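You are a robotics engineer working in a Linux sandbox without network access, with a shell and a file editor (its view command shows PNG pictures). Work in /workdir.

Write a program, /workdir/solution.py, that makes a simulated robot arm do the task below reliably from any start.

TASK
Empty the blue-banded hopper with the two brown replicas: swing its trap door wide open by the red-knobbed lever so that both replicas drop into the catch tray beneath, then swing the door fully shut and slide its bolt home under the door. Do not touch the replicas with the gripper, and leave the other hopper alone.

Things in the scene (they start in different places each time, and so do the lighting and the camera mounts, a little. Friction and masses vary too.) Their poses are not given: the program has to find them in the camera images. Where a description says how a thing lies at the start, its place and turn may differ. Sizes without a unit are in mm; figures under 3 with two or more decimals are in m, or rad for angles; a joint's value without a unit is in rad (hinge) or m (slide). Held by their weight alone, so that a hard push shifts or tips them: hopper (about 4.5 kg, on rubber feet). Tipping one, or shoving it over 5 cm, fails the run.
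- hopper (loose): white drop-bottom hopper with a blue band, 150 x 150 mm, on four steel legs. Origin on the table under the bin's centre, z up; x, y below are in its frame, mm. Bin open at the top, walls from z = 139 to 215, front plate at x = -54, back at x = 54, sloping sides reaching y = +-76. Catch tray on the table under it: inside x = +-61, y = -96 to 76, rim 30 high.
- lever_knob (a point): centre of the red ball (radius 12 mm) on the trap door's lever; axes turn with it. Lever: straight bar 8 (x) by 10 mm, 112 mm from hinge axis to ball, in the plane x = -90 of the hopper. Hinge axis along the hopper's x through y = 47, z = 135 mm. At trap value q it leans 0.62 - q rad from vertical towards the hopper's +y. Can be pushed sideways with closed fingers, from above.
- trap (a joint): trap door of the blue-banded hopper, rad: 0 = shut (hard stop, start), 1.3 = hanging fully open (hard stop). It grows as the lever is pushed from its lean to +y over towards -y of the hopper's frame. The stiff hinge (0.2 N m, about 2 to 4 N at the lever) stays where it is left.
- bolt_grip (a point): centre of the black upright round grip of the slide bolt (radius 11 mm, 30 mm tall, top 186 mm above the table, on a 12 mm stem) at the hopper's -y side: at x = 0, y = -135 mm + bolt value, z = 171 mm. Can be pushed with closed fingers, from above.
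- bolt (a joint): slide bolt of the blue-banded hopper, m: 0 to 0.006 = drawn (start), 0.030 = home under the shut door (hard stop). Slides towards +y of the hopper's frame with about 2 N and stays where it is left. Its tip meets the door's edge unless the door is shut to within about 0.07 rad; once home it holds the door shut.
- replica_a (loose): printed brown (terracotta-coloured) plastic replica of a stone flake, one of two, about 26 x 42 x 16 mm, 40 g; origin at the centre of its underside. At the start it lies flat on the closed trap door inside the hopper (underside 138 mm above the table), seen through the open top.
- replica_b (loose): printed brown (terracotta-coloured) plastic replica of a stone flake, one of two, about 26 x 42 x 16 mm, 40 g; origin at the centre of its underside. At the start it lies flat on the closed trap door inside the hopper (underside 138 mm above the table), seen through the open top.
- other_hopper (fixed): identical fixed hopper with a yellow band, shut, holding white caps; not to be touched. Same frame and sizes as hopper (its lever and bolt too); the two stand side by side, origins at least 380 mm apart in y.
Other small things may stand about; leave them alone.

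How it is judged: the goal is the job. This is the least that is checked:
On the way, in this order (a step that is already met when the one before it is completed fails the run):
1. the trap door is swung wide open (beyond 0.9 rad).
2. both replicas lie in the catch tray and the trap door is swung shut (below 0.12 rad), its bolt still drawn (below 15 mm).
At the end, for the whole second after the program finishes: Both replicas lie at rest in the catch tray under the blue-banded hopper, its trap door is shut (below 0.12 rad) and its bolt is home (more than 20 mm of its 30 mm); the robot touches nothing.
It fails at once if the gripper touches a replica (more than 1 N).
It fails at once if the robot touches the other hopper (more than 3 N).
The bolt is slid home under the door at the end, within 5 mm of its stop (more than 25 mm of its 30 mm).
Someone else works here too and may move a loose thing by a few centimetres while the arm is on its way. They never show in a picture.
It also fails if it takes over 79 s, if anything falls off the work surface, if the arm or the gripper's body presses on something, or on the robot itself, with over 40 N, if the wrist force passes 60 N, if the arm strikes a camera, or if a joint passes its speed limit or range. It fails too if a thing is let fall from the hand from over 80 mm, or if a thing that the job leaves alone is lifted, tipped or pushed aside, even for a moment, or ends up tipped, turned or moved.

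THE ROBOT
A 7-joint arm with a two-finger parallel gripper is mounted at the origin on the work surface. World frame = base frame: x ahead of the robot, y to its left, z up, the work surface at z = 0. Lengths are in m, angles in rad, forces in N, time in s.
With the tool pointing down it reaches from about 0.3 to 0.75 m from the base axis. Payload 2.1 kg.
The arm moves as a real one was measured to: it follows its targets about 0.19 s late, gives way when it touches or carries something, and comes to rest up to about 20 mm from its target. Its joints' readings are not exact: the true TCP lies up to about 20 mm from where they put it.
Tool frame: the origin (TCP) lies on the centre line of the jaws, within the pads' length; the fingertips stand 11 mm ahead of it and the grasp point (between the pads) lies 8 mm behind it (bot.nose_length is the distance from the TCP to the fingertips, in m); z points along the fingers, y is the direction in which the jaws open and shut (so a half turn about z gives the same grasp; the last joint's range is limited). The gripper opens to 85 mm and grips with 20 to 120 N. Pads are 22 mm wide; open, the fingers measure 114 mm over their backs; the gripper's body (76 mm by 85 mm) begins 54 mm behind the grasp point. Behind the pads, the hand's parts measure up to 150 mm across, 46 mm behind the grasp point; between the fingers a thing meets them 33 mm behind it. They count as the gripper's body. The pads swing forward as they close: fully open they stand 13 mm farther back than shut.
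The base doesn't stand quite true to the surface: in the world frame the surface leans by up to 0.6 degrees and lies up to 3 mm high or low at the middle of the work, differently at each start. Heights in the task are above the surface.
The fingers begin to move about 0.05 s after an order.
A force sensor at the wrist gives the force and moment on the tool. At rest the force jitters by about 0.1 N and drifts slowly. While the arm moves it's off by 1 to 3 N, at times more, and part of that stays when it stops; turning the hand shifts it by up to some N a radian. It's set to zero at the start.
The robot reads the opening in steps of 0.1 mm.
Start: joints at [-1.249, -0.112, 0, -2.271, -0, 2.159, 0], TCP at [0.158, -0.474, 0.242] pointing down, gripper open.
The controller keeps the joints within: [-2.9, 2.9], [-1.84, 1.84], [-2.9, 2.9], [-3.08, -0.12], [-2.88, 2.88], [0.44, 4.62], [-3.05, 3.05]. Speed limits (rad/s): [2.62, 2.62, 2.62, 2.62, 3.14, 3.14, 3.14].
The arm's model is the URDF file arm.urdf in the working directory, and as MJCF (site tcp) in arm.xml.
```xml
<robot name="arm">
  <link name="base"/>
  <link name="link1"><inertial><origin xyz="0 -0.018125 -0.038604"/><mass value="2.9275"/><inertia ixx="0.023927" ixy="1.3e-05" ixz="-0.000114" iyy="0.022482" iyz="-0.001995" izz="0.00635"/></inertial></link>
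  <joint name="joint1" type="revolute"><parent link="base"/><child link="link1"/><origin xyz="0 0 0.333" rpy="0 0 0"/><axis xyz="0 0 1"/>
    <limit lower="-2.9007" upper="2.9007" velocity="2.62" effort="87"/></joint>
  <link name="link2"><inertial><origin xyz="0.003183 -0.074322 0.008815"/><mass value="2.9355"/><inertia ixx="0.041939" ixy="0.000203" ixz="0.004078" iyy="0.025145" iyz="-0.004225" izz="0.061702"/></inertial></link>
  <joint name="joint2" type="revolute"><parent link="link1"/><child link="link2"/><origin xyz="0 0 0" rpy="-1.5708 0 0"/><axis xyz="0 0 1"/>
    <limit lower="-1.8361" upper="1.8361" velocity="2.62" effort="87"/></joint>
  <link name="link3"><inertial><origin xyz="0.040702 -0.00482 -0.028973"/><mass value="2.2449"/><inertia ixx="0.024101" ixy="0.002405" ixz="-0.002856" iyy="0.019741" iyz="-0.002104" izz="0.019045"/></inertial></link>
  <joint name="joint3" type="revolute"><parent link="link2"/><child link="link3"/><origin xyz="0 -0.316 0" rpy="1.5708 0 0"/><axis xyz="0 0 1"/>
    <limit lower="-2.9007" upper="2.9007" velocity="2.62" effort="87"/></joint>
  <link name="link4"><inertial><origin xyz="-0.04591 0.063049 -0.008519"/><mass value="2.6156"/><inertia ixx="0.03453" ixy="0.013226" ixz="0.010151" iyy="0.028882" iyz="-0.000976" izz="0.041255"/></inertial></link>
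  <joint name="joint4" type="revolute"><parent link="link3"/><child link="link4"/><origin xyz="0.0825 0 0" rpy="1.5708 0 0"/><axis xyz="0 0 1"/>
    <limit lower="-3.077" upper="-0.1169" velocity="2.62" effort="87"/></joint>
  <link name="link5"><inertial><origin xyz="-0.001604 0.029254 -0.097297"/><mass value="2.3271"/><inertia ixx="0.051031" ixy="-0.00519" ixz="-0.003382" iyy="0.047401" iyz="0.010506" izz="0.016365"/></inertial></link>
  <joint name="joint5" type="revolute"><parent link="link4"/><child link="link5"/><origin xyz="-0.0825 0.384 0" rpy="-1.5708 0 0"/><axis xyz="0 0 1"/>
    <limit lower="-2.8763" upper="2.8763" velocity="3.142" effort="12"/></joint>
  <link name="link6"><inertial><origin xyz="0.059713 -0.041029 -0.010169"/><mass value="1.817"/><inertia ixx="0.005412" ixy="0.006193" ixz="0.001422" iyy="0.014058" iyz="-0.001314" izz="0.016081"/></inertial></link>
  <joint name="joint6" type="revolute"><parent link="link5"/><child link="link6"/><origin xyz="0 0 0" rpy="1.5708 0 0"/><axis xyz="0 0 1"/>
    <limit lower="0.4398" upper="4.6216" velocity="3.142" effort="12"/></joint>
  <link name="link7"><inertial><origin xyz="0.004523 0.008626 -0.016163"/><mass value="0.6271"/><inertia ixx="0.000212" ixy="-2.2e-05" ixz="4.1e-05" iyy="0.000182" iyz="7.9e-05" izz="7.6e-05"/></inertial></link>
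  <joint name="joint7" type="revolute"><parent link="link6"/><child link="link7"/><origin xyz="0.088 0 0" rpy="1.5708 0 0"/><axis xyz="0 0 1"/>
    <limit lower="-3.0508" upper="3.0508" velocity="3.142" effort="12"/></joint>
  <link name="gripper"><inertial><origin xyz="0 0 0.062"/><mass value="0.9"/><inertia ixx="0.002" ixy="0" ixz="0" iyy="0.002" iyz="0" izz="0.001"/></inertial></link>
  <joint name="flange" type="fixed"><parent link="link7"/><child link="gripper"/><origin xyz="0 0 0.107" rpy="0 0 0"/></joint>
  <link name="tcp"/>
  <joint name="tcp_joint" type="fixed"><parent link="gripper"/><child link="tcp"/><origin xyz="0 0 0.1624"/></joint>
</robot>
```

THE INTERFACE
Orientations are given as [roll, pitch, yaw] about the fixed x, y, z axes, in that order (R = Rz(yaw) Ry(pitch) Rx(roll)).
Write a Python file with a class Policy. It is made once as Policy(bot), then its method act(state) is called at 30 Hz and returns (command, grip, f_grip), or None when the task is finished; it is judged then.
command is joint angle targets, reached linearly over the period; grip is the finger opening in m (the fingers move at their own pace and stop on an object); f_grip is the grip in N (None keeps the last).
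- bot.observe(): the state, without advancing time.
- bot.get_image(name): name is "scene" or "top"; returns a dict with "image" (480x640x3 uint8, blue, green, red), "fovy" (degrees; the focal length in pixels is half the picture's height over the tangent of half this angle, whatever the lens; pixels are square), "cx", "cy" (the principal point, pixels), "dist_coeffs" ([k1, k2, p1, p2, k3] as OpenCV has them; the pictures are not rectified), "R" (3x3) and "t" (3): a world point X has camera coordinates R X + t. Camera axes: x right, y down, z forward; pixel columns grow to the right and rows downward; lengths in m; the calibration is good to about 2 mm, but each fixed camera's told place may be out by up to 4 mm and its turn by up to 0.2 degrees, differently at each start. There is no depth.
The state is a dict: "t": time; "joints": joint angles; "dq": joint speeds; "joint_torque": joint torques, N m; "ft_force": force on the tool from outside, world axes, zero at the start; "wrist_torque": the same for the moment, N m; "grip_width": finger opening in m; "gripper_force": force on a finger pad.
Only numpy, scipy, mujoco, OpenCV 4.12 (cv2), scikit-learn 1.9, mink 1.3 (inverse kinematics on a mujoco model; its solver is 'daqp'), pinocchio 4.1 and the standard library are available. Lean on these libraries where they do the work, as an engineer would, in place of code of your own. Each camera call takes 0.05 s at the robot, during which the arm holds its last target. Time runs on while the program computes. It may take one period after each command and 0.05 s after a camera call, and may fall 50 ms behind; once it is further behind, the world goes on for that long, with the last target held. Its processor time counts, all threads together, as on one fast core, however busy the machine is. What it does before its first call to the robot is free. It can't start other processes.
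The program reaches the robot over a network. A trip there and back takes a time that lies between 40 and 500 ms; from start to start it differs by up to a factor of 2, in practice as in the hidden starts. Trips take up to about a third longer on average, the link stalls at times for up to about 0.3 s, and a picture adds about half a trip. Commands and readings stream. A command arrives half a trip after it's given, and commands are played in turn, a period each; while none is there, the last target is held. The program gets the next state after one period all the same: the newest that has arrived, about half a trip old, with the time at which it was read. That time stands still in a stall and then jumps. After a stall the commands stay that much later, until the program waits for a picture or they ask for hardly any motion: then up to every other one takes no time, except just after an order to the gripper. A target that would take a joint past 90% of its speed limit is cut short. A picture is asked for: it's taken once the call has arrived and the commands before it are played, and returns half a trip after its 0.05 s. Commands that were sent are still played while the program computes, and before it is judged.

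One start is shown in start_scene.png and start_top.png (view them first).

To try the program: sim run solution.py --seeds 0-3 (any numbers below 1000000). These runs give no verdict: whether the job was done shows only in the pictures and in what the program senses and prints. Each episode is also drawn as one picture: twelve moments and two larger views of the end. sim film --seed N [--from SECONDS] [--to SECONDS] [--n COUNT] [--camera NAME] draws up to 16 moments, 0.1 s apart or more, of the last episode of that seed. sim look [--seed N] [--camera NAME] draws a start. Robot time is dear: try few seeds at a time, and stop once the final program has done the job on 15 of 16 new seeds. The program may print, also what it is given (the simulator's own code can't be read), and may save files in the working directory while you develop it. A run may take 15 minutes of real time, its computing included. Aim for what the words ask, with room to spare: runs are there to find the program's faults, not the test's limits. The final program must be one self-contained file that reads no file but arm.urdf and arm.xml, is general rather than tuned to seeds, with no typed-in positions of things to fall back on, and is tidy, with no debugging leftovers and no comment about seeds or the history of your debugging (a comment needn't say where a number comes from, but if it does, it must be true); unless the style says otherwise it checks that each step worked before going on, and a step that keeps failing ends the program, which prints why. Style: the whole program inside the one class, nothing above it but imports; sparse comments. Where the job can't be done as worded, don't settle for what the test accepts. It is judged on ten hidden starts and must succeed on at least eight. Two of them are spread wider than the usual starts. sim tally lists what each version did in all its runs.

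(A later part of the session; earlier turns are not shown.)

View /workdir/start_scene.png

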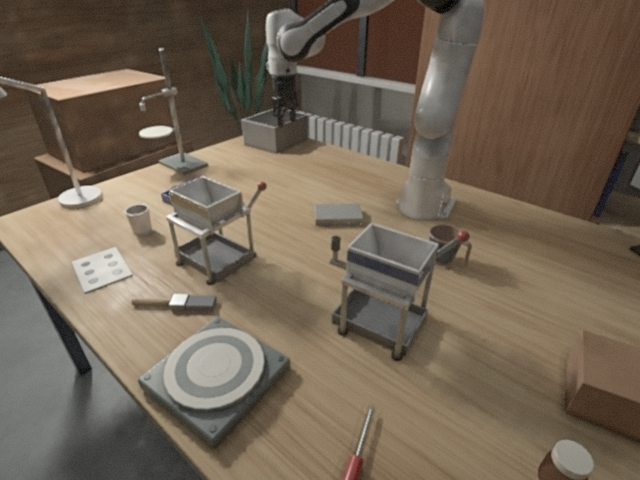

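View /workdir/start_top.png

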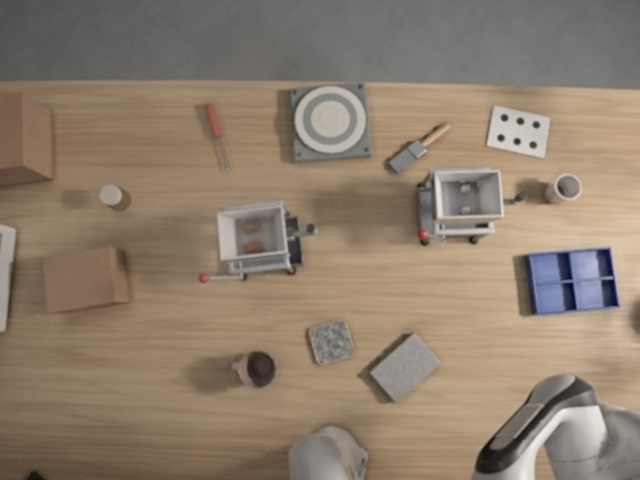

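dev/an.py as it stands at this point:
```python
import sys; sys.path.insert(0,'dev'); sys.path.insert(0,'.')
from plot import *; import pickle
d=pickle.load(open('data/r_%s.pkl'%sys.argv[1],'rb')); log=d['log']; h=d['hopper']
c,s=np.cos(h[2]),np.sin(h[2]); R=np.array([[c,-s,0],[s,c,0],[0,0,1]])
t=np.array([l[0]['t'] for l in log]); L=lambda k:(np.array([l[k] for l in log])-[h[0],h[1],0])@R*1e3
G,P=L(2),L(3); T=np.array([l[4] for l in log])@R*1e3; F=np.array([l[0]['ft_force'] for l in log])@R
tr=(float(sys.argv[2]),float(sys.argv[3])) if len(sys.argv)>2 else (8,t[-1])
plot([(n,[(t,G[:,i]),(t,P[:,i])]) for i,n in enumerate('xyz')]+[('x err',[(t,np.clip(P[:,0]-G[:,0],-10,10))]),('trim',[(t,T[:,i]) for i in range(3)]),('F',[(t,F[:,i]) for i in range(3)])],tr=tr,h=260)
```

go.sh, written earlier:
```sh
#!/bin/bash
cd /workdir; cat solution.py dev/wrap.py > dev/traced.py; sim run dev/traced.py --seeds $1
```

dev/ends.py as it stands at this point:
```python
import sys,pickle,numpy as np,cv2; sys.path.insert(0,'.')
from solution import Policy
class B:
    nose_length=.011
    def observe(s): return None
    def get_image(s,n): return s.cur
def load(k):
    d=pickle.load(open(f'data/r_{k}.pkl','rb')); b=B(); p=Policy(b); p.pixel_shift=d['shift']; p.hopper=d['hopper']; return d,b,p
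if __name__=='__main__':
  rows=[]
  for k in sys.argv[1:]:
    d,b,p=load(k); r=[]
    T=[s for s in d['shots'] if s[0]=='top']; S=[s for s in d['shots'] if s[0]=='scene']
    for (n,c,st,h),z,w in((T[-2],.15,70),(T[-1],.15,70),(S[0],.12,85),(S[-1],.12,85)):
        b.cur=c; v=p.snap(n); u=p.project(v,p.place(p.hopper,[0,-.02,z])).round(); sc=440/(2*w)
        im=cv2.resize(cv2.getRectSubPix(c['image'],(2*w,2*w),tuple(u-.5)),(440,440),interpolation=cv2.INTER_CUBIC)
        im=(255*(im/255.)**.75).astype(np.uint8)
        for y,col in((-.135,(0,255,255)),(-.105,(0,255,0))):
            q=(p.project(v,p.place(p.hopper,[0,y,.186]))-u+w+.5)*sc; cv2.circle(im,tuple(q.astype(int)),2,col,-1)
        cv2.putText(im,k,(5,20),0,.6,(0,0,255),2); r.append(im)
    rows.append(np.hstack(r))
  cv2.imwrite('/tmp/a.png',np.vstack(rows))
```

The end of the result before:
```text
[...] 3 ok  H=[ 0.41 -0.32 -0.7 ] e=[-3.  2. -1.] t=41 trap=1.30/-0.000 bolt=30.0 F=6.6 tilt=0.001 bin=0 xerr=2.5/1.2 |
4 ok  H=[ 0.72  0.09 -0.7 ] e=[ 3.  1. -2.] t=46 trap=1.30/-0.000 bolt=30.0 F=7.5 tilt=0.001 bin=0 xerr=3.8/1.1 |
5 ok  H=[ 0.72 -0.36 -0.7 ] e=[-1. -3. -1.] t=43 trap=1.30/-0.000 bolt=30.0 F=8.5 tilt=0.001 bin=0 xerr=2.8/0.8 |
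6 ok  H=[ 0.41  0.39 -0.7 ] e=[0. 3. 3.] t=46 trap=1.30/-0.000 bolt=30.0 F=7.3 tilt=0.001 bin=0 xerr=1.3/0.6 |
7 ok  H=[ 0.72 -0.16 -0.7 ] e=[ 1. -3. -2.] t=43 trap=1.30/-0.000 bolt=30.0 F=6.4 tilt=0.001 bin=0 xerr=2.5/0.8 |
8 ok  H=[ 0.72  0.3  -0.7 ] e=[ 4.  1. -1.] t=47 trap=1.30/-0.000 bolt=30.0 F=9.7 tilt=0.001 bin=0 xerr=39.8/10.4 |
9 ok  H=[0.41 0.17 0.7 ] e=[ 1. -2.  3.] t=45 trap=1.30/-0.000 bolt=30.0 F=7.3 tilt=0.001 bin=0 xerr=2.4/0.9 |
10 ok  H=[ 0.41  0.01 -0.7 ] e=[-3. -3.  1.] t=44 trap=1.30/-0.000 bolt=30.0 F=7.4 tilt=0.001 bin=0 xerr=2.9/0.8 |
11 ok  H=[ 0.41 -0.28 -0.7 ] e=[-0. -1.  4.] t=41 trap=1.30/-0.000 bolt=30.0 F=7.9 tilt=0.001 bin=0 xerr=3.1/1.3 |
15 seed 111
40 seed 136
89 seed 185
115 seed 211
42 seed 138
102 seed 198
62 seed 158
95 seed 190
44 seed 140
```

```bash
cd /workdir; dev/go.sh 136,211,198,158
```

```text
seed 136: ran (78.7 s, 1.56 s of it while the program computed)
  peaks (forces smoothed over 0.04 s; joint_speed as a share of its limit): {'wrist_N': 11.61, 'joint_speed': 0.64}
  printed:
      0.5 found [ 0.5892  0.0882 -0.0536] [ 0.6461 -0.1872 -0.0376] [-1.6 -0.3] {'top': 0.5, 'scene': 0.53} {'top': -0.012, 'scene': -0.008} brown 0.2811
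      6.8 fingers scene [3.  4.2] 0.74
      6.8 fingers top [-2.   2.2] 0.54
     10.5 fingers scene [ 2.4 -2.4] 0.7
     20.3 work: pinch False dir [ 0. -0. -1.] room 0.0287 -> shortfall -0.0002 minwidth 0.005
     21.1 look ('scene',) moved [ 0.3 -0.3  0. ] trap 1.276 [0.5]
     31.4 work: pinch False dir [ 0. -0. -1.] room 0.0255 -> shortfall -0.0006 minwidth 0.005
     33.9 look ('scene', 'top') moved [-0.3  0.3  0. ] trap 0.002 [0.52, 0.48] brown 0.0
     38.1 fingers scene [1. 0.] 0.74
     47.6 work: pinch True dir [ 0.   -0.3  -0.96] room 0.0122 -> shortfall -0.0083 minwidth 0.0205
     50.4 look ('scene', 'top') moved [ -0.3   0.  -16. ] trap 0.002 [0.51, 0.48] brown 0.0
    50.4 s: the bolt is not home under a shut door
     54.5 fingers scene [0.4 0.2] 0.75
     62.5 work: pinch True dir [ 0.   -0.3  -0.96] room 0.0122 -> shortfall 0.0196 minwidth 0.0119
     65.1 look ('scene', 'top') moved [-0.3  0.  -4. ] trap 0.002 [0.51, 0.48] brown 0.0
    65.1 s: the bolt is not home under a shut door
     69.3 fingers scene [ 0.4 -0.2] 0.75
    Stopped: out of time
    saved 79946 cal [  2.6  -0.7   4.1  -4.4  17.  -34.    0.    2.2   5.7  -0.2]
seed 211: ran (52.35 s, 0.68 s of it while the program computed)
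  peaks (forces smoothed over 0.04 s; joint_speed as a share of its limit): {'wrist_N': 8.36, 'joint_speed': 0.54}
  printed:
      0.5 found [0.516  0.0833 0.0584] [ 0.643  -0.1786 -0.0096] [-0.4  0.5] {'top': 0.52, 'scene': 0.55} {'top': -0.008, 'scene': 0.0} brown 0.3189
      7.1 fingers scene [2.  1.8] 0.72
      7.1 fingers top [0.6 5.6] 0.6
     11.0 fingers scene [ 1.8 -0.8] 0.56
     20.5 work: pinch False dir [ 0. -0. -1.] room 0.0287 -> shortfall 0.001 minwidth 0.005
     21.1 look ('scene',) moved [ 0.7  0.  -4. ] trap 1.288 [0.49]
     31.4 work: pinch False dir [ 0. -0. -1.] room 0.0255 -> shortfall -0.0006 minwidth 0.005
     34.0 look ('scene', 'top') moved [0. 0. 0.] trap 0.004 [0.5, 0.52] brown 0.0
     38.1 fingers scene [ 0.2 -0.4] 0.68
     48.3 work: pinch False dir [ 0.56 -0.   -0.83] room 0.0037 -> shortfall -0.0018 minwidth 0.0119
     50.9 look ('scene', 'top') moved [0. 0. 0.] trap 0.0 [0.5, 0.52] brown 0.0
    Done: hopper empty, door shut, bolt home
    saved 99421 cal [  1.3  -1.2   4.2  -3.9  12.  -24.9   0.   -5.2   0.3   0. ]
seed 198: ran (52.54 s, 0.38 s of it while the program computed)
  peaks (forces smoothed over 0.04 s; joint_speed as a share of its limit): {'wrist_N': 8.19, 'joint_speed': 0.63}
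  printed:
      0.4 found [0.5041 0.1072 0.0304] [ 0.545  -0.2426 -0.1896] [ 0.9 -1.2] {'top': 0.51, 'scene': 0.53} {'top': -0.02, 'scene': -0.012} brown 0.2989
      7.1 fingers scene [1.4 3.6] 0.77
      7.1 fingers top [0.6 4. ] 0.61
     10.9 fingers scene [ 2.6 -1.4] 0.6
     20.5 work: pinch False dir [ 0. -0. -1.] room 0.0287 -> shortfall 0.001 minwidth 0.005
     21.1 look ('scene',) moved [0.  0.3 4. ] trap 1.296 [0.52]
     31.7 work: pinch False dir [ 0. -0. -1.] room 0.0255 -> shortfall -0.0015 minwidth 0.005
     34.3 look ('scene', 'top') moved [ 0.3  0.  -4. ] trap 0.0 [0.52, 0.48] brown 0.0
     38.6 fingers scene [-1.4  1.4] 0.75
     48.2 work: pinch False dir [-0.56 -0.   -0.83] room 0.0214 -> shortfall -0.0004 minwidth 0.0119
     51.1 look ('scene', 'top') moved [  0.3  -0.3 -12. ] trap 0.0 [0.52, 0.48] brown 0.0
    Done: hopper empty, door shut, bolt home
    saved 51599 cal [  3.4  -0.4   6.5  -6.6  18.8 -15.2  -0.   -2.2  -0.9  -2.5]
seed 158: ran (50.69 s, 0.31 s of it while the program computed)
  peaks (forces smoothed over 0.04 s; joint_speed as a share of its limit): {'wrist_N': 8.53, 'joint_speed': 0.63}
  printed:
      0.4 found [ 0.637  -0.0846  0.0424] [0.5468 0.1801 0.0944] [ 0.4 -0.3] {'top': 0.52, 'scene': 0.59} {'top': -0.02, 'scene': -0.008} brown 0.2744
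      6.1 fingers scene [2.6 3.6] 0.79
      6.1 fingers top [-3.4  3.4] 0.54
      9.9 fingers scene [ 1.6 -0.6] 0.81
     20.3 work: pinch False dir [-0.    0.15 -0.99] room 0.0207 -> shortfall -0.0001 minwidth 0.005
     21.0 look ('scene',) moved [ 0.  -0.3 -4. ] trap 1.3 [0.6]
     31.8 work: pinch False dir [-0. -0. -1.] room 0.0255 -> shortfall -0.0012 minwidth 0.005
     34.5 look ('scene', 'top') moved [0.3 0.  4. ] trap 0.002 [0.6, 0.49] brown 0.0
     38.2 fingers scene [-0.4  0.8] 0.81
     46.7 work: pinch False dir [-0. -0. -1.] room 0.0394 -> shortfall -0.0023 minwidth 0.0119
     49.2 look ('scene', 'top') moved [ 0.3  0.  -8. ] trap 0.004 [0.59, 0.49] brown 0.0
    Done: hopper empty, door shut, bolt home
    saved 89705 cal [  2.8   1.8   3.9  -5.1  12.4 -17.1  -0.   -1.5   0.5  -1. ]
seed 136 drawn, picture: /workdir/pics/film_18_136.png
seed 158 drawn, picture: /workdir/pics/film_18_158.png
seed 198 drawn, picture: /workdir/pics/film_18_198.png
seed 211 drawn, picture: /workdir/pics/film_18_211.png
4 run
```

```bash
cd /workdir; sed -i 's/(T\[-2\],.15,70)/(T[3],.15,70)/; s/(T\[-1\],.15,70)/(T[4],.15,70)/' dev/ends.py; python dev/ends.py 79946 99421 51599 89705; python dev/an.py 99421 38 51; cp /tmp/p.png /tmp/p2.png; python dev/an.py 79946 38 64; sim film --seed 136 --from 40 --to 48 --n 12 --camera scene
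```

View /tmp/p.png

View /tmp/p2.png

View /tmp/a.png

```text
picture: /workdir/pics/part_0_136.png
```

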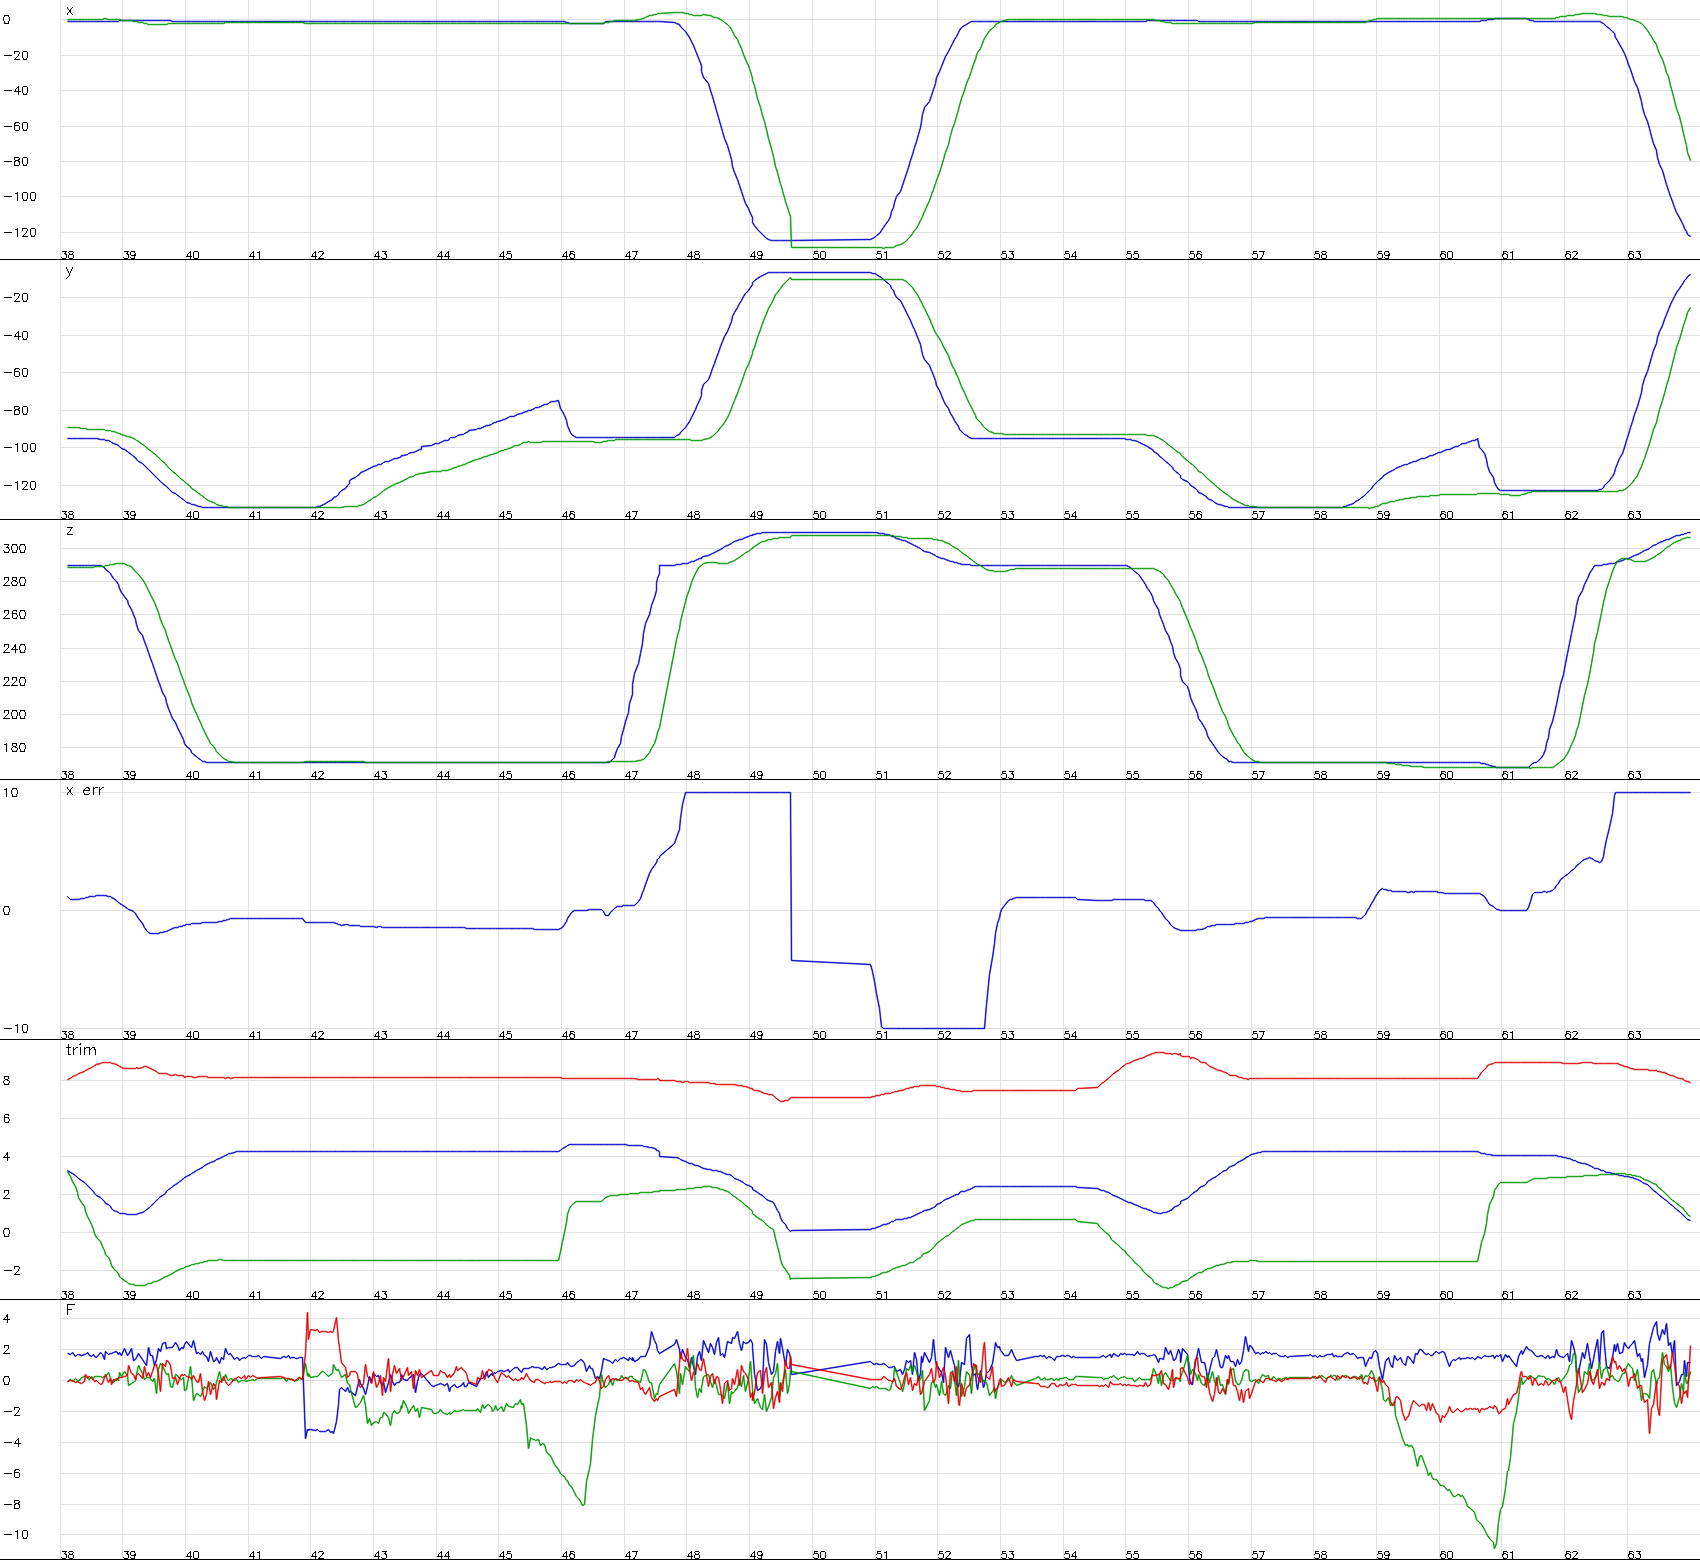

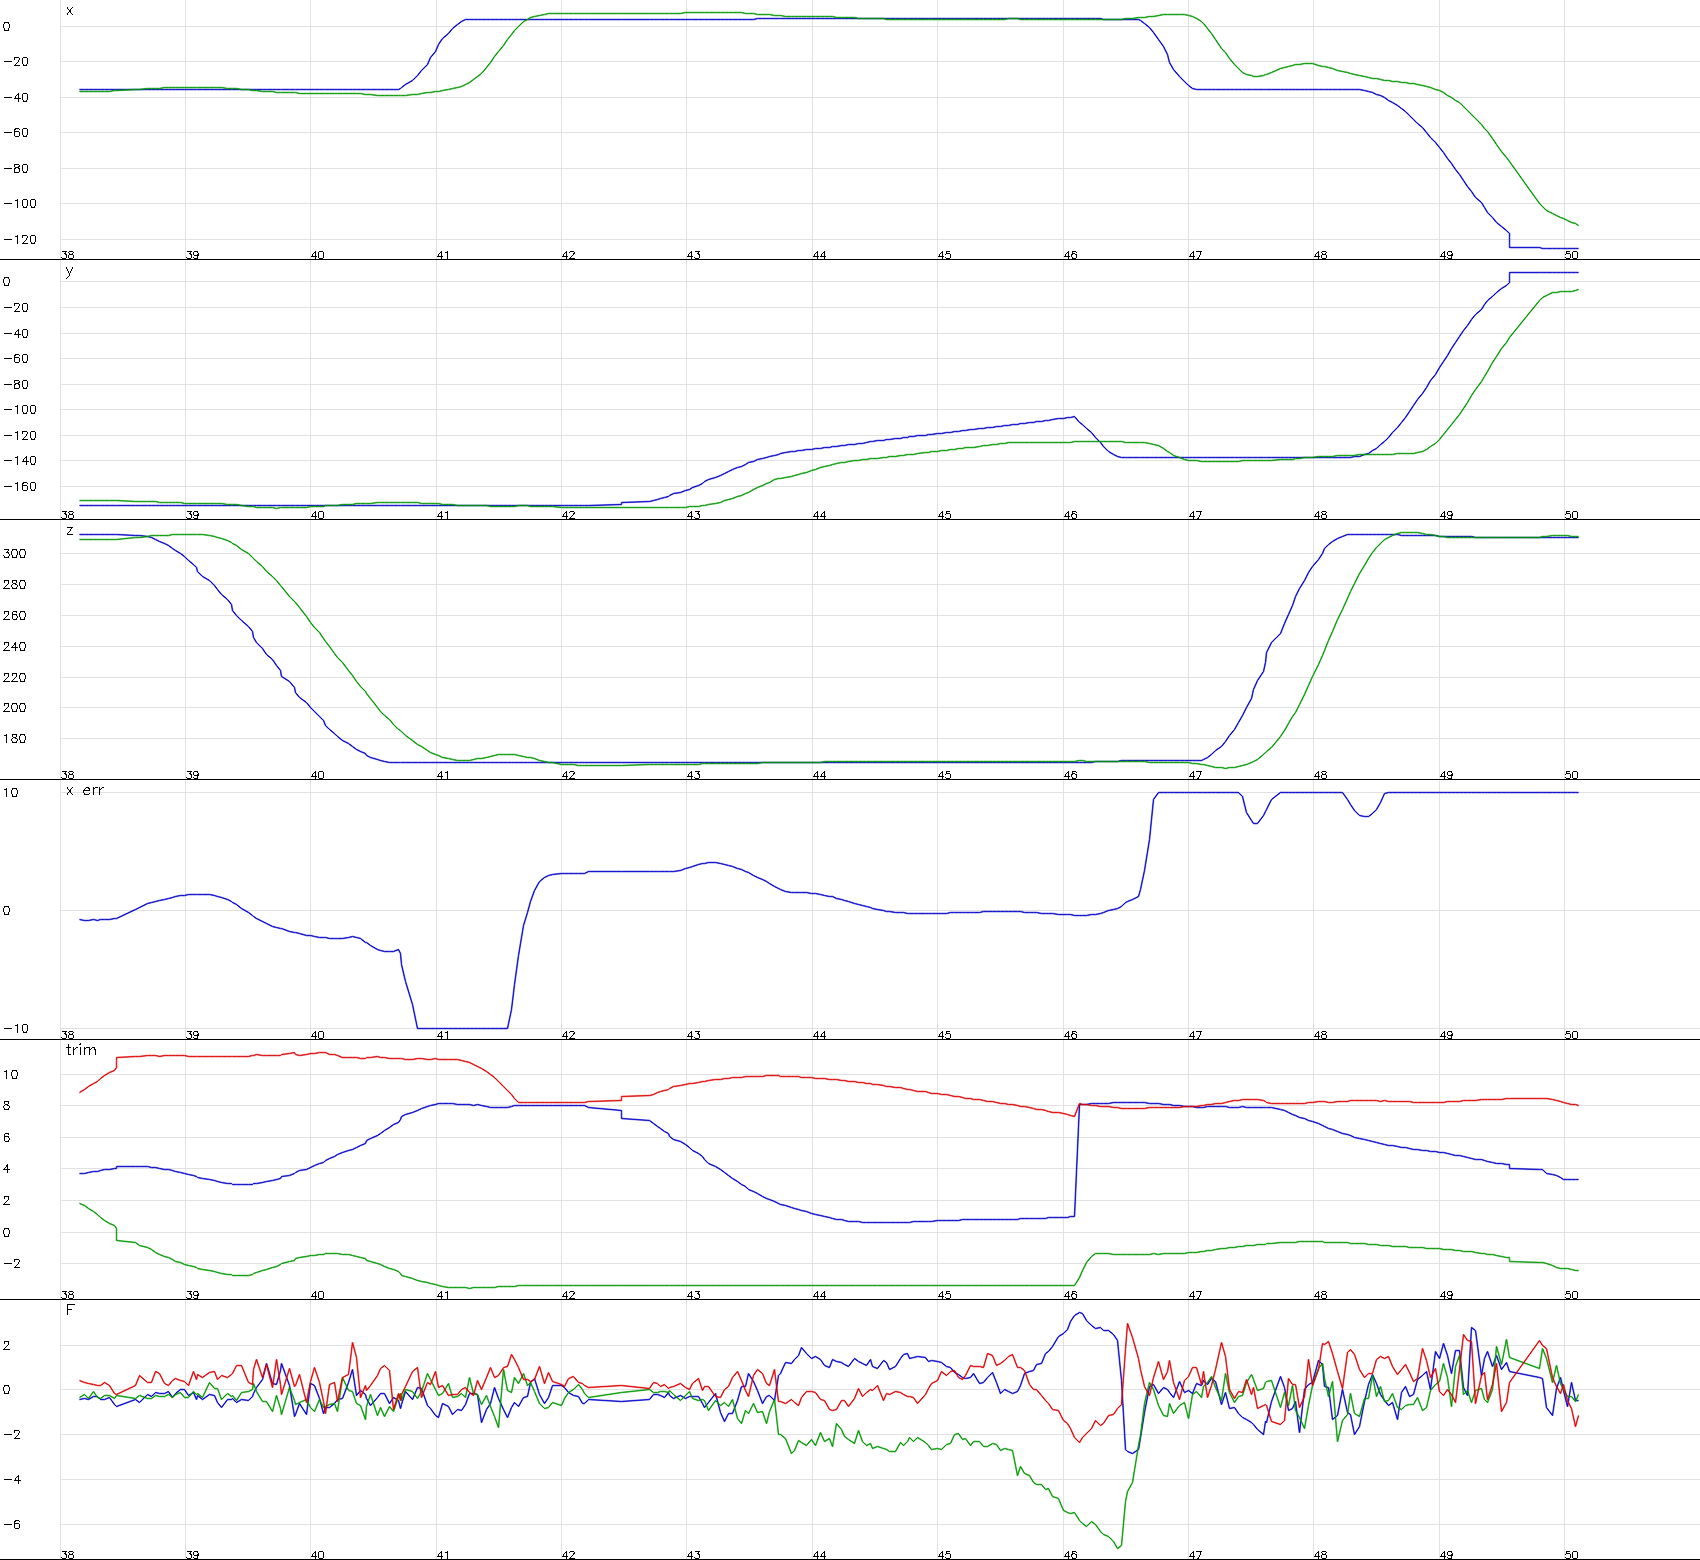

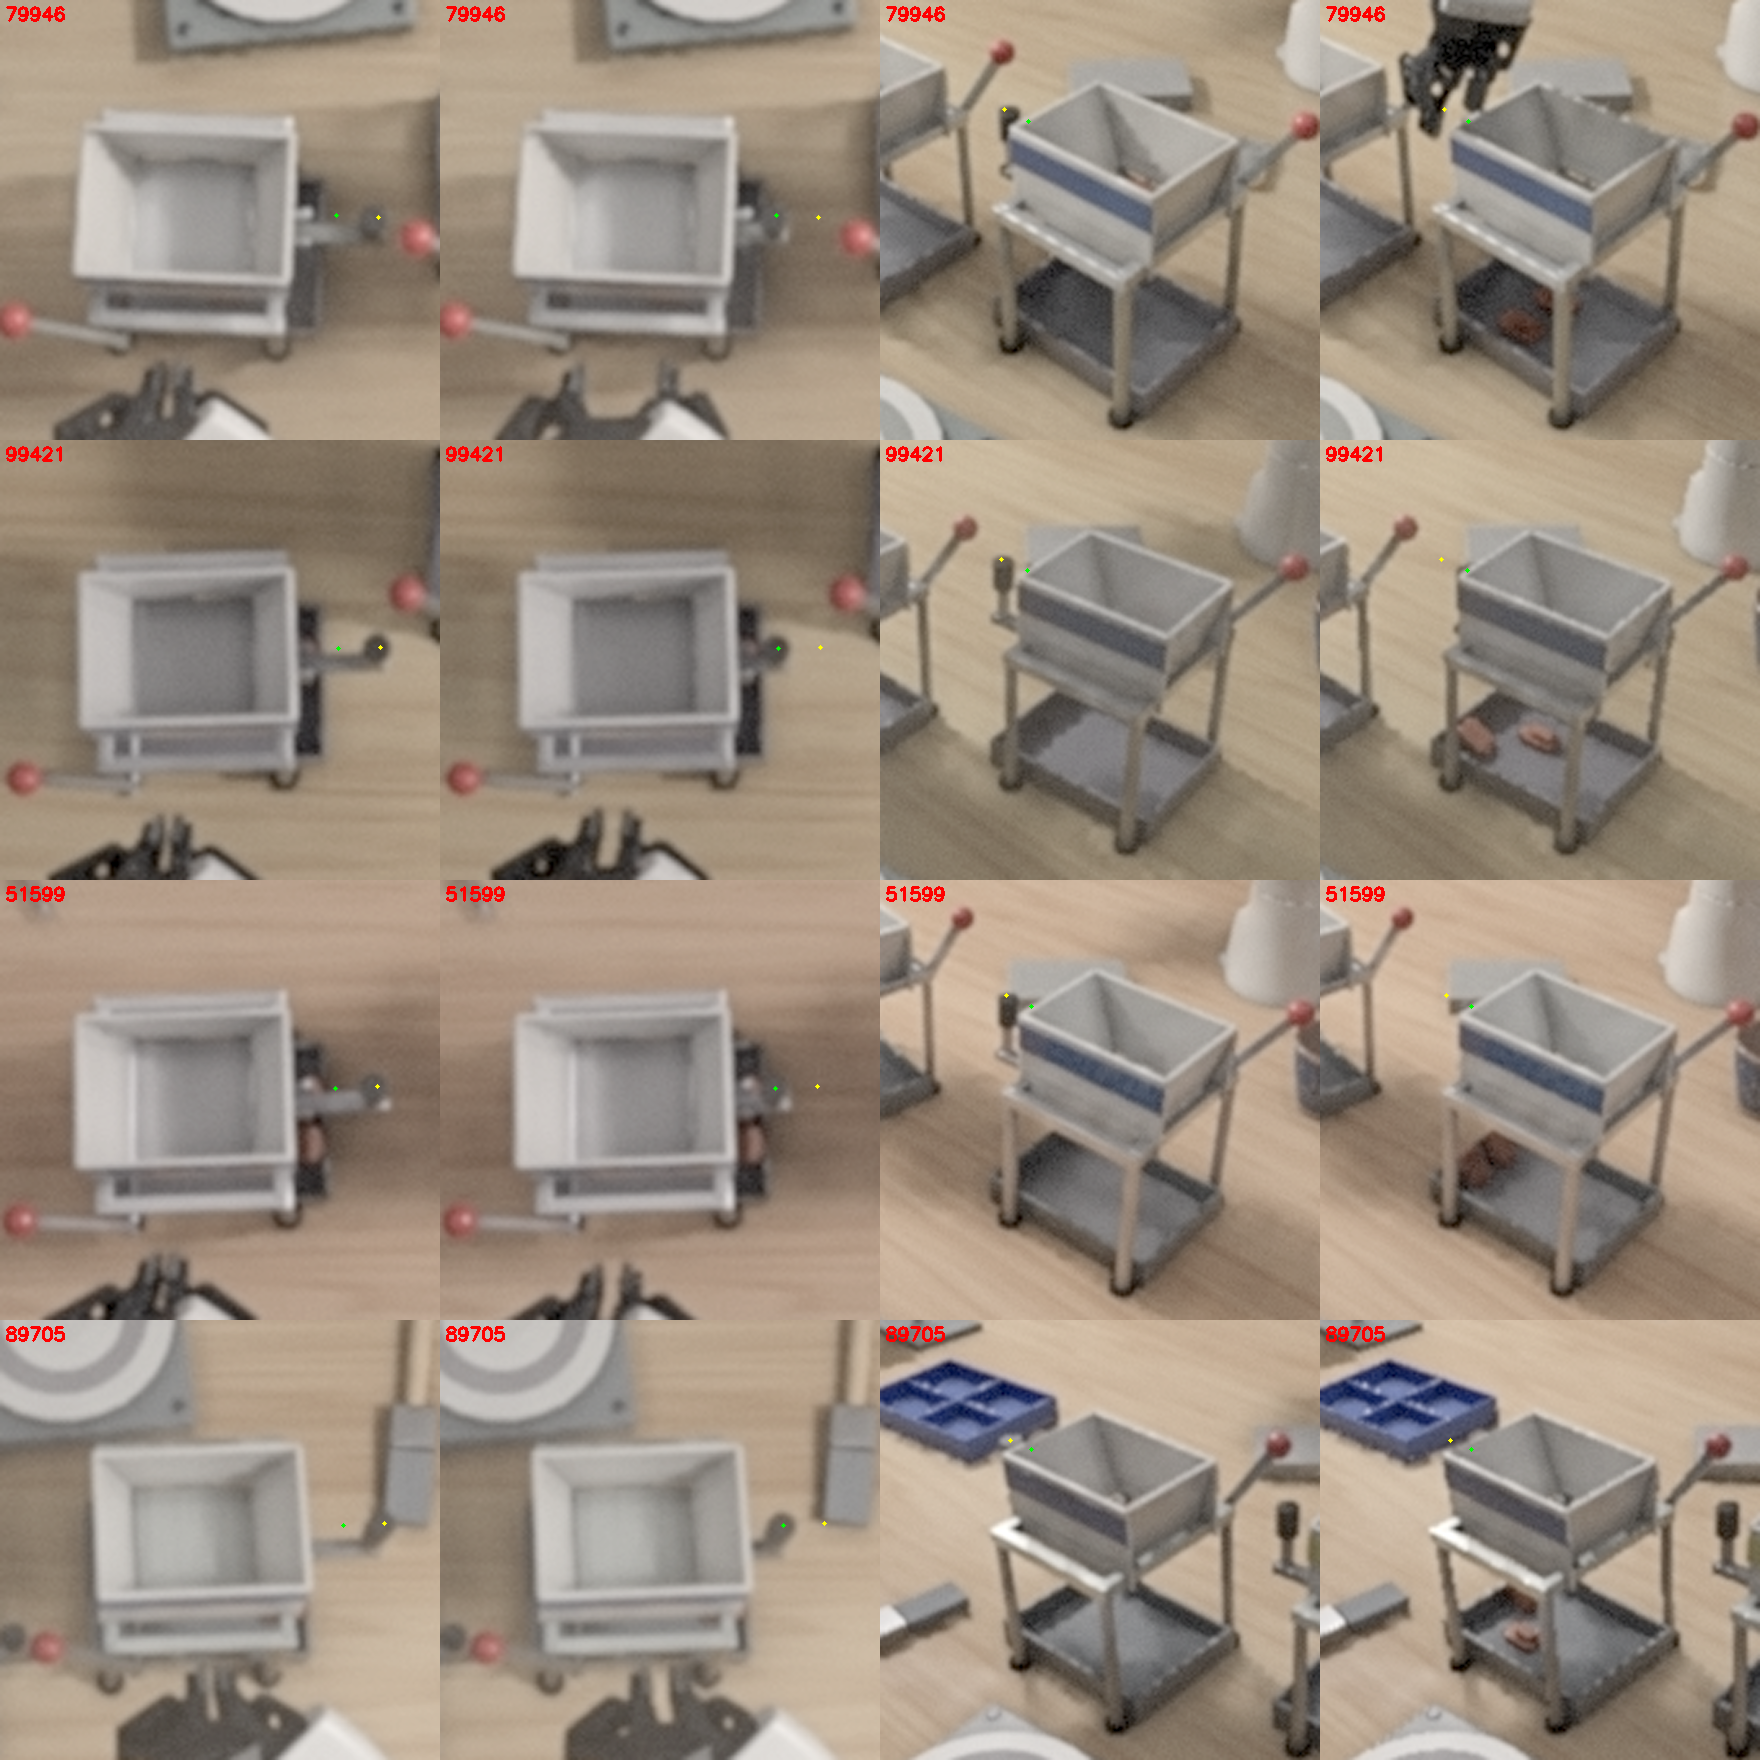

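```bash
cd /workdir; export OMP_NUM_THREADS=1; cat > dev/bolt.py <<'E'
import sys; sys.path.insert(0,'dev')
from ends import *
def read(p,v,pose):
    slides=p.grid(np.arange(-.002,.0021,.001),np.arange(-.004,.0361,.001),[.015]); a=np.linspace(0,2*np.pi,24,endpoint=False)
    ring=np.c_[np.cos(a),np.sin(a),0*a]; L=np.log(v['image']+10)
    I=[np.stack([p.sample(np.ascontiguousarray(L[...,c]),p.project(v,p.place(pose,(p.BOLT_GRIP+slides)[:,None]+r*ring))) for c in range(3)],-1) for r in(.003,.008,.014)]
    core=I[0].mean(1,keepdims=True)
    sc=np.tanh(np.linalg.norm(I[2]-core,axis=-1)/.3).mean(1)-1.5*np.tanh(np.linalg.norm(I[1]-core,axis=-1)/.3).mean(1)
    sc2=sc-np.tanh(np.abs(core[:,0,2]-core[:,0,0])/.5)
    k=np.argmax(sc2); return round(slides[k,1]*1e3),round(float(sc2[k]),2),round(float(sc2[np.abs(slides[:,1]-slides[k,1])>.008].max()),2)
for k in '65658 45114 96223 13761 56330 79946 99421 51599 89705'.split():
    d,b,p=load(k); o=[]
    for n,c,st,h in d['shots']:
        if n=='top': b.cur=c; o.append(read(p,p.snap(n),p.hopper))
    print(k,o)
c=pickle.load(open('data/s3.pkl','rb'))['top']; b=B(); p=Policy(b); o=[]
for s in np.load('data/survey.npy'):
    b.cur=dict(c,image=cv2.imread(f'pics/look_{int(s[0])}.png')); o.append(read(p,p.snap('top'),s[1:4]))
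o=np.array(o); print(np.sort(o[:,0]),np.sort(o[:,1])[:10])
E
python dev/bolt.py
```

```text
65658 [(5, -0.08, -0.39), (5, -0.1, -0.34), (6, -0.12, -0.35), (6, -0.15, -0.31), (31, 0.08, -0.37)]
45114 [(33, 0.02, -0.01), (33, 0.01, -0.03), (33, 0.01, -0.03), (33, 0.02, -0.02), (28, 0.17, -0.27)]
96223 [(33, -0.32, -0.33), (8, -0.22, -0.3), (8, -0.22, -0.31), (8, -0.23, -0.3), (34, -0.19, -0.39)]
13761 [(10, -0.33, -0.49), (10, -0.36, -0.49), (11, -0.35, -0.48), (10, -0.37, -0.39), (35, -0.27, -0.39)]
56330 [(11, -0.41, -0.6), (12, -0.41, -0.59), (11, -0.41, -0.6), (11, -0.41, -0.59), (11, -0.28, -0.41)]
79946 [(5, -0.0, -0.36), (5, -0.02, -0.35), (5, -0.03, -0.33), (5, -0.04, -0.35), (36, 0.08, -0.23), (34, 0.08, -0.32)]
99421 [(7, -0.35, -0.4), (6, -0.34, -0.4), (6, -0.3, -0.4), (6, -0.35, -0.4), (36, -0.08, -0.25)]
51599 [(3, 0.05, -0.5), (5, 0.04, -0.52), (5, 0.06, -0.52), (3, 0.05, -0.53), (33, 0.02, -0.47)]
89705 [(3, -0.11, -0.25), (3, -0.09, -0.24), (3, -0.13, -0.25), (3, -0.14, -0.24), (35, -0.19, -0.52)]
[-3. -2. -1. -1. -1.  0.  0.  0.  1.  1.  1.  2.  2.  2.  2.  2.  2.  3.
  3.  3.  3.  3.  3.  3.  4.  4.  4.  4.  4.  4.  4.  5.  5.  5.  5.  5.
  5.  5.  5.  5.  5.  5.  6.  6.  6.  6.  6.  6.  6.  6.  7.  7.  7.  7.
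  7.  8.  8.  8.  8.  8.  8.  8.  8.  9.  9.  9.  9.  9.  9.  9.  9. 10.
 10. 10. 10. 10. 11. 11. 11. 11. 12. 12. 12. 12. 12. 12. 13. 13. 14. 15.
 15. 23. 24. 24. 25. 25. 26. 26. 27. 27. 27. 27. 28. 28. 29. 29. 30. 30.
 31. 31. 31. 32. 32. 32. 34. 35. 36. 36. 36. 36.] [-0.42 -0.41 -0.4  -0.36 -0.35 -0.34 -0.33 -0.33 -0.32 -0.32]
```

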